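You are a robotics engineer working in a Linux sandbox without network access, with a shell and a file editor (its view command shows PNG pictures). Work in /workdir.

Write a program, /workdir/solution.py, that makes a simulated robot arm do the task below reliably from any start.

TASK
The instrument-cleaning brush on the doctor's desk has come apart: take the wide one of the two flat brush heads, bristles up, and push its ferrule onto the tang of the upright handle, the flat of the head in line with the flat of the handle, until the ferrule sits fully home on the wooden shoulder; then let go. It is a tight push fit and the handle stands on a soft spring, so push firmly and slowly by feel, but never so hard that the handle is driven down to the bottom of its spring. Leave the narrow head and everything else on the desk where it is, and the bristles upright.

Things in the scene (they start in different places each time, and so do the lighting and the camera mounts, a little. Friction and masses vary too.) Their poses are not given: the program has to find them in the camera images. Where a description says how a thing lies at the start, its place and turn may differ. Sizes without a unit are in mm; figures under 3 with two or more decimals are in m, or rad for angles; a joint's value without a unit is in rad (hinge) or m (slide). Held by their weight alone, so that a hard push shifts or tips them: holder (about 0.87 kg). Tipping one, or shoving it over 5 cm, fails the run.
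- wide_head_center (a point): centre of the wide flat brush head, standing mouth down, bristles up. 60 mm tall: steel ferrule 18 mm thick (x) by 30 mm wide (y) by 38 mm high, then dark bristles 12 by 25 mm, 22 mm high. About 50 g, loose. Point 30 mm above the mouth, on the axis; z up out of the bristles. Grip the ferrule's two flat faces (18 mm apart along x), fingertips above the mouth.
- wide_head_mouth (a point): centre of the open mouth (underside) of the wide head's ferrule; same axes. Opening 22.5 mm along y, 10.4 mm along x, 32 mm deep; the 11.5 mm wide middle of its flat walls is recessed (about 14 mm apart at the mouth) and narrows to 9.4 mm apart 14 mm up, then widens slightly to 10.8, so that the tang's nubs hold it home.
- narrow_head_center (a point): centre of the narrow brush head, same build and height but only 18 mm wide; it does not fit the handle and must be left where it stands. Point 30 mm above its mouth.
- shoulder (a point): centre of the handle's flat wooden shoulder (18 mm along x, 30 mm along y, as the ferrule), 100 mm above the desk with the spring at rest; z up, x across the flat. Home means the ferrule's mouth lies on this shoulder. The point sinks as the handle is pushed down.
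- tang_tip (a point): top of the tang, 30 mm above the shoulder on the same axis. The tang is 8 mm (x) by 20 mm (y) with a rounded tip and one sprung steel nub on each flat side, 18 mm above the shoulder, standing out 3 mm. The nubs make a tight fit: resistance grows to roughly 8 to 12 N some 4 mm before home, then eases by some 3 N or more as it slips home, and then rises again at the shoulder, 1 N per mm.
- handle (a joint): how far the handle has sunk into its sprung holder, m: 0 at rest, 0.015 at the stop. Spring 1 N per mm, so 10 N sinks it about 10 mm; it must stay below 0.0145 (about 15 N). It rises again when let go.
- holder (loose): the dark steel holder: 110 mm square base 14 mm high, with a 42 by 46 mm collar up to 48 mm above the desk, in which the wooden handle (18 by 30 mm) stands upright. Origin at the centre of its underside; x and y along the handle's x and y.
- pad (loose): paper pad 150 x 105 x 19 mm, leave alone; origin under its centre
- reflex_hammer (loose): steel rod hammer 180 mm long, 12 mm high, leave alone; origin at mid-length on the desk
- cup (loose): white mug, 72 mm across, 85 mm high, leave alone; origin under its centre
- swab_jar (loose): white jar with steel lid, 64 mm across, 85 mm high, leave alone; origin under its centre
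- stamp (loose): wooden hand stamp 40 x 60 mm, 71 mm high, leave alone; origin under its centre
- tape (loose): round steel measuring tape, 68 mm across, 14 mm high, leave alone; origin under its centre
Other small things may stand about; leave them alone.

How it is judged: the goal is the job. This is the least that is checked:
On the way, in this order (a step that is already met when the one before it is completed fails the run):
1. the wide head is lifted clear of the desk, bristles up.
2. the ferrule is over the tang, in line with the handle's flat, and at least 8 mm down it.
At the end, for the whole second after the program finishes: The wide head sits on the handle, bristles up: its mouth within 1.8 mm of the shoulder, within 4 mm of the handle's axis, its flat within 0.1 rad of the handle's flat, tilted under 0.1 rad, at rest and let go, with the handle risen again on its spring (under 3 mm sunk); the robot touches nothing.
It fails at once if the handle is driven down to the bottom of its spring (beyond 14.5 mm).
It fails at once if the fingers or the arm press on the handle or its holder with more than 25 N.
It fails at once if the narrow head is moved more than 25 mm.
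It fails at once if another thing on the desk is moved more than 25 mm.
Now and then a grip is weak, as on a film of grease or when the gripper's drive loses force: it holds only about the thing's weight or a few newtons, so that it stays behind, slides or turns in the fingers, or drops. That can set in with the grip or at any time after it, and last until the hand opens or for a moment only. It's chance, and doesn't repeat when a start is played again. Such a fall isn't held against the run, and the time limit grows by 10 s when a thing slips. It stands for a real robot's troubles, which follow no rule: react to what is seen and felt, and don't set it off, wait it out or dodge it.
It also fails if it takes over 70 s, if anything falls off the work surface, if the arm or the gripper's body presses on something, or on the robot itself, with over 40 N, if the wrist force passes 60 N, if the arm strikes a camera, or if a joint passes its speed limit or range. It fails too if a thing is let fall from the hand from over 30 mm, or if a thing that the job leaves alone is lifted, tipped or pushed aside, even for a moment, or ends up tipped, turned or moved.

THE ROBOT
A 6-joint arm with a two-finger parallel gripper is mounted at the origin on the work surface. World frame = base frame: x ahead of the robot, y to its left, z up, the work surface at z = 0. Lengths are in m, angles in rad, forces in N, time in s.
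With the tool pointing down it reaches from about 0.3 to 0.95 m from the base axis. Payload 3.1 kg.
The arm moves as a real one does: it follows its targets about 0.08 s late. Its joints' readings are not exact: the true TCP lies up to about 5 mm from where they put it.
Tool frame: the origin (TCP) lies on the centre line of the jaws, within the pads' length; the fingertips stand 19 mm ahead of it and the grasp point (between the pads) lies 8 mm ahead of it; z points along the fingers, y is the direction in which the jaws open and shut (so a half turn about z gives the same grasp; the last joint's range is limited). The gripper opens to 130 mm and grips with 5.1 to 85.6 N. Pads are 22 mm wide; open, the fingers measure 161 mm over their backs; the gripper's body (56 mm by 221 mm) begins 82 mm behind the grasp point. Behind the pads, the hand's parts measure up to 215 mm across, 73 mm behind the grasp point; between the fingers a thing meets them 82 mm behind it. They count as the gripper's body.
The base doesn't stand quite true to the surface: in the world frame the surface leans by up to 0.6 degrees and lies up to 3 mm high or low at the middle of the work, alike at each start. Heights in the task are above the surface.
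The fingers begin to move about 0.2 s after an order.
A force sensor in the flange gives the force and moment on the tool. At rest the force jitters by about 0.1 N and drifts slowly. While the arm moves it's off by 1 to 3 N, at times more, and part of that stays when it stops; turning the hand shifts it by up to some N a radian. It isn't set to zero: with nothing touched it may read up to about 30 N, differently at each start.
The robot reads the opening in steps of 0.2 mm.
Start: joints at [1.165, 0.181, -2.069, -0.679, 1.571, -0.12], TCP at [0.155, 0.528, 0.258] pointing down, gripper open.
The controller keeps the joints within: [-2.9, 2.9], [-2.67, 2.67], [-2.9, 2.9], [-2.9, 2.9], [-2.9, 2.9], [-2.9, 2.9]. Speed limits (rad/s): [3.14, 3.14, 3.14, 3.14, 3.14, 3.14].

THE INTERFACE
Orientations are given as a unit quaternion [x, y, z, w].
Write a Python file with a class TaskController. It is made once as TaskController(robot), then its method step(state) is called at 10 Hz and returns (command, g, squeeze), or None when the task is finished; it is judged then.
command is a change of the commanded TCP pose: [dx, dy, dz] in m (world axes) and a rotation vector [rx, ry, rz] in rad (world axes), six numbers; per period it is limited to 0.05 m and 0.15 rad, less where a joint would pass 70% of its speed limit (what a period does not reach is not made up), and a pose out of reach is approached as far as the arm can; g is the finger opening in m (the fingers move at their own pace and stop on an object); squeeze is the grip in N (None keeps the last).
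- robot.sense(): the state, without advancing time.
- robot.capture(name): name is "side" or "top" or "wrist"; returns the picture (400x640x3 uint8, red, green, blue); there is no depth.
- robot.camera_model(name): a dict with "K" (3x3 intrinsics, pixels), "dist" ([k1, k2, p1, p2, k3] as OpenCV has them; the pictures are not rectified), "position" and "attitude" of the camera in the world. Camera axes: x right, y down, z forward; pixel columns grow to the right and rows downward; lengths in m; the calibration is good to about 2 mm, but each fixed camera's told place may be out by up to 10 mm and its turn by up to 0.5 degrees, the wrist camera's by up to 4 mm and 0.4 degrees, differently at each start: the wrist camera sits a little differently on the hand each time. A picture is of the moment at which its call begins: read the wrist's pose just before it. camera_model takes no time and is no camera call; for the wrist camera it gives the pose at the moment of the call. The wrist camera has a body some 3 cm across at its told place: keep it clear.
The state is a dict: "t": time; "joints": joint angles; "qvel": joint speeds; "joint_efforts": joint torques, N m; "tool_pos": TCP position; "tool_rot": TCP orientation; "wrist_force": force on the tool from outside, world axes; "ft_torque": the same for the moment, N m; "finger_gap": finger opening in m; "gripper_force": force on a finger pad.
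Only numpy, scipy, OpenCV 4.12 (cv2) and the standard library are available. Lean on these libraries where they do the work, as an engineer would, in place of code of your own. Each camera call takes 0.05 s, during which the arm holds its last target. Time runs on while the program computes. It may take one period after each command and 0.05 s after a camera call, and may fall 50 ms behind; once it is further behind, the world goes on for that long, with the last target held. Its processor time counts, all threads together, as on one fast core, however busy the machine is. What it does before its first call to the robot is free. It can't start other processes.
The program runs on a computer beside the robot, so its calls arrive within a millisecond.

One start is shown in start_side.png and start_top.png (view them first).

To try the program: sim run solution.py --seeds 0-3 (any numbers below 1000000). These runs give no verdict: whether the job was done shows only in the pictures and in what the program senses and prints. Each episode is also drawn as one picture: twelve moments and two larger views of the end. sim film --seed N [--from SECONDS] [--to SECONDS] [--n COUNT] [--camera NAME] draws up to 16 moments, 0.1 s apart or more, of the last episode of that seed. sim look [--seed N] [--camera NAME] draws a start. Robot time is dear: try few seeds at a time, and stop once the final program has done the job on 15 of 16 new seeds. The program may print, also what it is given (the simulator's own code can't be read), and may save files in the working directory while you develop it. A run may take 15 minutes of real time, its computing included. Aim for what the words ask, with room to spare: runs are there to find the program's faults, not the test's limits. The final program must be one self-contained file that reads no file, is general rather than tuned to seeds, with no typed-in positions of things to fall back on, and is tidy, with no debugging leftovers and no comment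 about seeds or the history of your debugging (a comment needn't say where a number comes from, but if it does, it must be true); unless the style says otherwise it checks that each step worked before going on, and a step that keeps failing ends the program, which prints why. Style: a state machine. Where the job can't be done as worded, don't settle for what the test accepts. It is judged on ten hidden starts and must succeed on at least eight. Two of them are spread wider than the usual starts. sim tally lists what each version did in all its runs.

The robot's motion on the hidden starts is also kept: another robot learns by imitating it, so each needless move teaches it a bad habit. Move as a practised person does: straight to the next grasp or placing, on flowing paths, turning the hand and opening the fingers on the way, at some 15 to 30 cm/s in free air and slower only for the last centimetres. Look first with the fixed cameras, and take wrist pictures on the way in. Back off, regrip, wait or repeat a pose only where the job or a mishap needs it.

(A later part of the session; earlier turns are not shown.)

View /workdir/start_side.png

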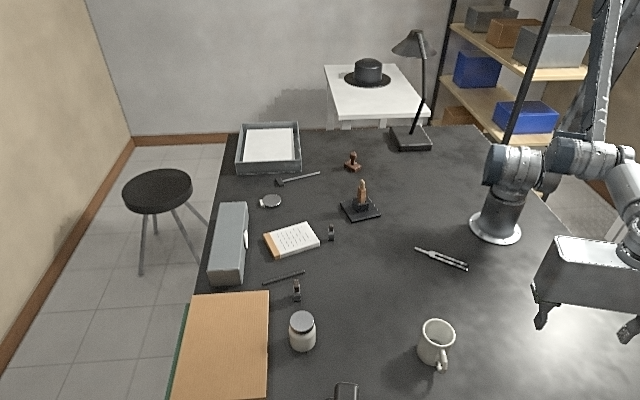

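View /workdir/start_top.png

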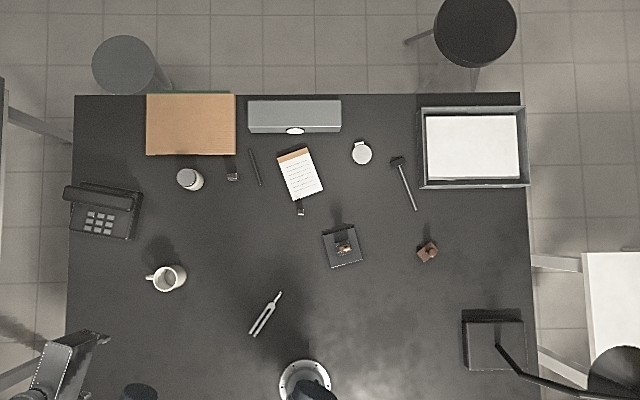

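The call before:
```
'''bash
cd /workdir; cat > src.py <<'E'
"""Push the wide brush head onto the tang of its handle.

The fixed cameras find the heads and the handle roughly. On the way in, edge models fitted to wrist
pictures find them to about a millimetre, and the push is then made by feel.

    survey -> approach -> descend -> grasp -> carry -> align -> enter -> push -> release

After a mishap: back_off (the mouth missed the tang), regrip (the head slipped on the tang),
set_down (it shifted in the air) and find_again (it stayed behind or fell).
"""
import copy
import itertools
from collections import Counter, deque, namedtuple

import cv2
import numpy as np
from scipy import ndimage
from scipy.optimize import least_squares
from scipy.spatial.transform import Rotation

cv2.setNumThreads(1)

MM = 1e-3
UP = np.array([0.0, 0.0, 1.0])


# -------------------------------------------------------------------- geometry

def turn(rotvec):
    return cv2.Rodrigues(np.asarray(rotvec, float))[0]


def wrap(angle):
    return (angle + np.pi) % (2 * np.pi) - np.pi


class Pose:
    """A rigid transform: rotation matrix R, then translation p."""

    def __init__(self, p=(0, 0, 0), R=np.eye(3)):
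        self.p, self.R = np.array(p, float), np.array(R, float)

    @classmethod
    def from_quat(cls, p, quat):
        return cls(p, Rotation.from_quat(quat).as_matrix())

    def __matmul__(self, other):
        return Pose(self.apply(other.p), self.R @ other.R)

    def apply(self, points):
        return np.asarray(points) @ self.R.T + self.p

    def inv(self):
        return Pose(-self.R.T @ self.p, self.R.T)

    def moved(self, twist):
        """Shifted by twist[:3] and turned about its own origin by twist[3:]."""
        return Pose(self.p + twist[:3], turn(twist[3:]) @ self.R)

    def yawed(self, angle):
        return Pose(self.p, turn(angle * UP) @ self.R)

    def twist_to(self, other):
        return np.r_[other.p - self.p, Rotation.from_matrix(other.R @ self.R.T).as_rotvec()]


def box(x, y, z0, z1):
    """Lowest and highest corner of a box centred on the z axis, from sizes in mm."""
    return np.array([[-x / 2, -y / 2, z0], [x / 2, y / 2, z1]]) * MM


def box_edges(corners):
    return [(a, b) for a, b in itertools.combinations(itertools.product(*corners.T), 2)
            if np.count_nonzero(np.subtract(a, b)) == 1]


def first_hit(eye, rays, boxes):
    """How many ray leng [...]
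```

View /workdir/pics/t.png

```text
000 0.21 H 0.67 [ 0.56 -0.09] -0.58 d357 [0.55 0.08] 1.45 -0.05 | [0.59 0.26] 1.30 0.02 | [ 0.42 -0.37] 1.27 0.01
001 0.20 H 0.66 [ 0.42 -0.08] 0.58 d58 [0.53 0.09] 1.49 -0.07 | [ 0.41 -0.14] 1.27 0.00 | [0.59 0.23] 1.27 -0.00
002 0.20 H 0.67 [ 0.63 -0.12] -0.47 d408 [0.51 0.27] 1.58 0.00 | [0.53 0.08] 1.54 -0.05 | [0.48 0.36] 1.20 0.01
003 0.21 H 0.65 [ 0.43 -0.12] 0.05 d370 [0.5  0.24] 1.53 0.09 | [0.5  0.05] 1.47 -0.05 | [ 0.42 -0.31] 1.23 0.04
004 0.21 H 0.68 [ 0.57 -0.11] -0.47 d282 [0.58 0.17] 1.51 0.01 | [0.56 0.03] 1.47 -0.01 | [ 0.37 -0.02] 1.38 0.04
005 0.21 H 0.64 [ 0.47 -0.04] -0.26 d113 [0.42 0.06] 1.47 0.00 | [0.45 0.26] 1.46 -0.05 | [ 0.38 -0.37] 1.26 0.01
006 0.21 H 0.63 [ 0.47 -0.17] -0.16 d241 [0.54 0.06] 1.60 0.04 | [0.55 0.2 ] 1.51 -0.06 | [ 0.45 -0.1 ] 1.26 0.06
007 0.20 H 0.68 [ 0.49 -0.02] -0.26 d325 [0.44 0.3 ] 1.53 0.11 | [0.48 0.09] 1.42 -0.08 | [ 0.37 -0.02] 1.28 0.03
008 0.21 H 0.62 [ 0.64 -0.2 ] 0.37 d182 [0.49 0.2 ] 1.53 -0.06 | [ 0.52 -0.06] 1.52 0.08 | [ 0.37 -0.03] 1.30 0.07
009 0.21 H 0.61 [ 0.48 -0.27] 0.26 d424 [0.48 0.24] 1.45 -0.09 | [0.56 0.15] 1.36 0.03 | [ 0.38 -0.01] 1.17 -0.09
010 0.20 H 0.63 [ 0.52 -0.22] -0.47 d399 [0.5  0.01] 1.54 -0.02 | [0.47 0.17] 1.48 0.10 | [ 0.47 -0.34] 1.23 0.03
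011 0.18 H 0.66 [ 0.48 -0.25] -0.58 d225 [ 0.43 -0.03] 1.47 0.06 | [0.53 0.21] 1.29 -0.05 | [ 0.36 -0.02] 1.28 0.03
012 0.21 H 0.67 [ 0.51 -0.1 ] -0.37 d356 [0.51 0.04] 1.66 -0.07 | [0.57 0.25] 1.39 0.01 | [0.66 0.14] 1.24 0.05
013 0.21 H 0.66 [ 0.69 -0.14] -0.26 d405 [0.52 0.1 ] 1.55 -0.09 | [0.65 0.26] 1.45 0.02 | [ 0.38 -0.38] 1.22 0.02
014 0.20 H 0.63 [ 0.67 -0.21] 0.37 d388 [0.6  0.18] 1.55 0.08 | [0.5 0.2] 1.50 -0.03 | [ 0.37 -0.02] 1.34 0.05
015 0.20 H 0.67 [ 0.5  -0.19] -0.47 d181 [ 0.48 -0.01] 1.48 0.05 | [0.5  0.25] 1.48 -0.05 | [ 0.37 -0.33] 1.31 0.03
016 0.17 H 0.71 [ 0.45 -0.06] -0.16 d353 [0.53 0.28] 1.48 -0.01 | [0.55 0.02] 1.43 -0.04 | [ 0.44 -0.39] 1.31 -0.02
017 0.20 H 0.66 [ 0.6  -0.19] -0.16 d200 [ 0.51 -0.01] 1.58 0.09 | [0.51 0.21] 1.52 -0.07 | [ 0.36 -0.01] 1.25 0.06
018 0.21 H 0.69 [ 0.47 -0.18] -0.47 d256 [0.53 0.07] 1.53 0.05 | [0.51 0.16] 1.52 -0.02 | [ 0.44 -0.4 ] 1.30 0.02
019 0.20 H 0.66 [ 0.59 -0.18] -0.47 d284 [0.45 0.07] 1.49 0.07 | [0.5  0.29] 1.44 -0.08 | [ 0.39 -0.32] 1.30 -0.02
020 0.20 H 0.63 [ 0.53 -0.24] 0.05 d207 [0.51 0.19] 1.57 -0.05 | [ 0.5  -0.04] 1.52 0.07 | [ 0.35 -0.41] 1.31 0.01
021 0.20 H 0.68 [ 0.57 -0.14] -0.47 d231 [0.55 0.09] 1.56 0.01 | [0.59 0.25] 1.34 -0.07 | [ 0.38 -0.01] 1.23 -0.00
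022 0.20 H 0.65 [ 0.61 -0.15] 0.16 d165 [ 0.5  -0.02] 1.49 0.05 | [0.52 0.22] 1.45 -0.08 | [ 0.37 -0.02] 1.27 -0.00
023 0.21 H 0.65 [ 0.56 -0.21] -0.47 d470 [0.55 0.08] 1.63 -0.06 | [0.66 0.25] 1.36 0.09 | [ 0.37 -0.03] 1.36 0.03
024 0.20 H 0.68 [ 0.47 -0.1 ] 0.05 d329 [0.51 0.05] 1.49 -0.05 | [0.57 0.21] 1.47 0.07 | [ 0.39 -0.36] 1.24 -0.01
025 0.21 H 0.71 [ 0.4  -0.28] -0.16 d561 [0.52 0.27] 1.50 0.06 | [0.5  0.03] 1.48 -0.02 | [ 0.47 -0.41] 1.19 0.02
026 0.17 H 0.64 [ 0.62 -0.25] 0.26 d343 [0.51 0.16] 1.63 -0.08 | [0.45 0.04] 1.53 0.06 | [ 0.36 -0.02] 1.35 0.02
027 0.21 H 0.68 [ 0.52 -0.17] -0.26 d329 [0.45 0.15] 1.36 0.06 | [0.61 0.07] 1.33 -0.04 | [ 0.63 -0.4 ] 1.23 0.03
028 0.21 H 0.64 [ 0.5  -0.18] -0.58 d404 [0.45 0.03] 1.59 -0.06 | [0.41 0.21] 1.49 0.04 | [ 0.37 -0.02] 1.35 0.05
029 0.18 H 0.71 [ 0.51 -0.05] -0.26 d306 [0.5  0.26] 1.31 0.02 | [0.53 0.06] 1.29 -0.05 | [ 0.63 -0.4 ] 1.24 0.02
030 0.18 H 0.64 [ 0.41 -0.25] 0.05 d287 [0.52 0.2 ] 1.53 -0.05 | [0.5  0.02] 1.40 0.05 | [ 0.36 -0.03] 1.31 0.02
031 0.21 H 0.66 [ 0.54 -0.14] -0.05 d417 [ 0.57 -0.01] 1.52 -0.01 | [0.68 0.26] 1.24 0.01 | [ 0.41 -0.42] 1.13 0.04
032 0.22 H 0.68 [ 0.54 -0.13] -0.26 d114 [0.58 0.25] 1.51 -0.05 | [ 0.57 -0.02] 1.47 0.05 | [ 0.37 -0.01] 1.28 0.05
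033 0.22 H 0.66 [ 0.6  -0.15] -0.26 d428 [0.51 0.06] 1.50 -0.06 | [0.55 0.28] 1.27 0.04 | [ 0.37 -0.02] 1.25 0.02
034 0.21 H 0.63 [ 0.46 -0.11] 0.16 d188 [0.51 0.22] 1.54 -0.06 | [0.55 0.05] 1.40 0.02 | [ 0.38 -0.36] 1.23 0.02
035 0.21 H 0.65 [ 0.52 -0.17] 0.47 d186 [0.56 0.25] 1.60 -0.07 | [0.49 0.02] 1.58 0.06 | [ 0.4  -0.34] 1.26 0.03
036 0.22 H 0.63 [ 0.61 -0.22] -0.16 d363 [0.54 0.08] 1.54 -0.04 | [0.57 0.14] 1.53 0.09 | [ 0.37 -0.03] 1.29 0.03
037 0.21 H 0.62 [ 0.45 -0.06] 0.16 d327 [0.52 0.26] 1.52 -0.03 | [0.5  0.07] 1.38 -0.04 | [ 0.67 -0.26] 1.12 0.06
038 0.22 H 0.65 [ 0.45 -0.17] 0.16 d136 [0.54 0.21] 1.53 -0.06 | [ 0.52 -0.06] 1.43 0.13 | [ 0.5  -0.13] 1.43 0.06
039 0.21 H 0.66 [ 0.51 -0.1 ] -0.26 d278 [0.55 0.18] 1.57 0.02 | [0.6  0.23] 1.37 -0.06 | [ 0.37 -0.02] 1.30 0.02
040 0.21 H 0.65 [ 0.49 -0.2 ] -0.47 d222 [0.5  0.19] 1.57 -0.05 | [0.54 0.02] 1.48 0.09 | [ 0.36 -0.03] 1.30 -0.01
041 0.22 H 0.60 [ 0.67 -0.16] 0.37 d199 [0.57 0.01] 1.59 0.11 | [ 0.36 -0.02] 1.15 0.03 | [0.5  0.26] 1.15 -0.08
042 0.21 H 0.63 [ 0.56 -0.25] 0.26 d422 [0.49 0.08] 1.60 -0.06 | [0.6  0.17] 1.53 -0.03 | [ 0.41 -0.38] 1.31 0.00
043 0.21 H 0.65 [ 0.56 -0.3 ] 0.37 d420 [0.54 0.01] 1.60 -0.08 | [0.53 0.11] 1.55 0.01 | [ 0.37 -0.02] 1.32 0.02
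044 0.21 H 0.65 [ 0.44 -0.07] 0.58 d563 [0.49 0.09] 1.40 -0.02 | [0.37 0.49] 1.36 0.08 | [0.62 0.22] 1.31 0.05
045 0.21 H 0.60 [ 0.52 -0.28] 0.37 d346 [0.59 0.06] 1.41 0.08 | [0.55 0.22] 1.27 -0.08 | [ 0.57 -0.21] 1.17 0.00
046 0.21 H 0.66 [ 0.58 -0.16] 0.05 d282 [0.55 0.02] 1.34 -0.02 | [ 0.38 -0.37] 1.27 0.01 | [ 0.37 -0.02] 1.27 0.03
047 0.21 H 0.66 [ 0.67 -0.2 ] -0.47 d549 [0.55 0.05] 1.45 -0.05 | [0.44 0.3 ] 1.38 0.02 | [ 0.64 -0.39] 1.29 -0.01
048 0.22 H 0.62 [ 0.52 -0.2 ] 0.26 d330 [0.48 0.12] 1.55 0.02 | [0.54 0.2 ] 1.48 -0.04 | [ 0.38 -0.03] 1.28 -0.00
049 0.21 H 0.63 [ 0.59 -0.14] 0.05 d238 [0.51 0.03] 1.60 -0.09 | [0.54 0.09] 1.43 0.04 | [ 0.37 -0.02] 1.24 -0.01
050 0.21 H 0.64 [ 0.6  -0.24] 0.58 d484 [0.5  0.03] 1.53 -0.08 | [0.42 0.21] 1.43 0.11 | [ 0.41 -0.37] 1.23 0.01
051 0.21 H 0.67 [ 0.55 -0.23] -0.37 d289 [0.52 0.06] 1.55 0.06 | [0.56 0.27] 1.44 -0.05 | [ 0.53 -0.37] 1.37 -0.04
052 0.21 H 0.64 [ 0.54 -0.18] -0.58 d433 [0.59 0.25] 1.52 -0.00 | [0.56 0.1 ] 1.39 -0.05 | [ 0.67 -0.3 ] 1.25 0.01
053 0.21 H 0.65 [ 0.54 -0.25] 0.47 d302 [0.54 0.2 ] 1.55 -0.05 | [0.59 0.05] 1.39 0.01 | [ 0.37 -0.03] 1.31 0.03
054 0.21 H 0.58 [ 0.41 -0.26] 0.05 d336 [0.58 0.22] 1.47 -0.09 | [0.48 0.07] 1.41 0.13 | [ 0.63 -0.41] 1.21 -0.02
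055 0.21 H 0.66 [ 0.58 -0.17] -0.26 d327 [0.51 0.24] 1.51 -0.08 | [0.48 0.14] 1.45 0.03 | [ 0.41 -0.37] 1.31 0.03
056 0.21 H 0.69 [ 0.58 -0.16] 0.26 d61 [0.53 0.04] 1.58 -0.03 | [ 0.55 -0.21] 1.30 0.00 | [0.56 0.31] 1.25 0.06
057 0.21 H 0.64 [ 0.59 -0.23] -0.26 d202 [ 0.52 -0.04] 1.55 0.08 | [0.54 0.19] 1.39 -0.05 | [ 0.41 -0.41] 1.23 0.02
058 0.21 H 0.68 [ 0.52 -0.12] -0.37 d144 [0.54 0.25] 1.52 -0.07 | [0.57 0.02] 1.41 0.02 | [ 0.45 -0.37] 1.35 0.02
059 0.21 H 0.67 [ 0.66 -0.21] -0.16 d129 [ 0.62 -0.09] 1.50 0.09 | [0.47 0.23] 1.45 -0.06 | [ 0.62 -0.4 ] 1.32 0.01
060 0.21 H 0.64 [ 0.53 -0.22] 0.58 d421 [0.57 0.05] 1.58 -0.06 | [0.53 0.2 ] 1.50 0.09 | [ 0.63 -0.4 ] 1.23 0.02
061 0.21 H 0.65 [ 0.48 -0.11] 0.26 d199 [0.48 0.24] 1.43 -0.08 | [0.63 0.01] 1.31 0.11 | [ 0.82 -0.12] 1.17 0.05
062 0.21 H 0.65 [ 0.56 -0.23] -0.26 d411 [0.45 0.17] 1.49 0.07 | [0.58 0.18] 1.40 -0.08 | [ 0.36 -0.02] 1.30 0.02
063 0.22 H 0.67 [ 0.46 -0.01] -0.05 d306 [0.5 0.1] 1.40 -0.06 | [0.53 0.28] 1.33 -0.01 | [ 0.4  -0.33] 1.31 0.03
064 0.21 H 0.67 [ 0.7  -0.17] -0.26 d314 [0.47 0.04] 1.57 -0.01 | [0.52 0.17] 1.38 -0.03 | [ 0.69 -0.29] 1.22 -0.01
065 0.21 H 0.64 [ 0.53 -0.25] -0.26 d370 [0.5  0.12] 1.46 0.02 | [ 0.48 -0.25] 1.23 0.01 | [ 0.39 -0.34] 1.22 0.00
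066 0.18 H 0.63 [ 0.57 -0.21] 0.05 d368 [0.57 0.15] 1.48 0.06 | [ 0.44 -0.35] 1.36 0.03 | [0.41 0.35] 1.23 0.06
067 0.21 H 0.65 [ 0.54 -0.2 ] -0.16 d460 [0.49 0.26] 1.56 -0.03 | [0.54 0.05] 1.55 -0.06 | [ 0.82 -0.11] 1.25 0.06
068 0.22 H 0.63 [ 0.48 -0.11] 0.16 d422 [0.58 0.1 ] 1.41 -0.06 | [0.64 0.28] 1.33 0.09 | [ 0.4  -0.33] 1.22 0.02
069 0.21 H 0.66 [ 0.55 -0.15] 0.26 d265 [0.53 0.09] 1.56 -0.09 | [ 0.44 -0.39] 1.34 0.05 | [0.54 0.33] 1.22 -0.01
070 0.21 H 0.63 [ 0.64 -0.17] 0.58 d401 [0.58 0.07] 1.58 -0.05 | [0.55 0.22] 1.55 -0.00 | [ 0.38 -0.35] 1.28 0.01
071 0.22 H 0.60 [ 0.48 -0.24] 0.05 d294 [0.43 0.05] 1.39 0.05 | [0.53 0.16] 1.39 -0.05 | [ 0.36 -0.02] 1.25 0.04
```

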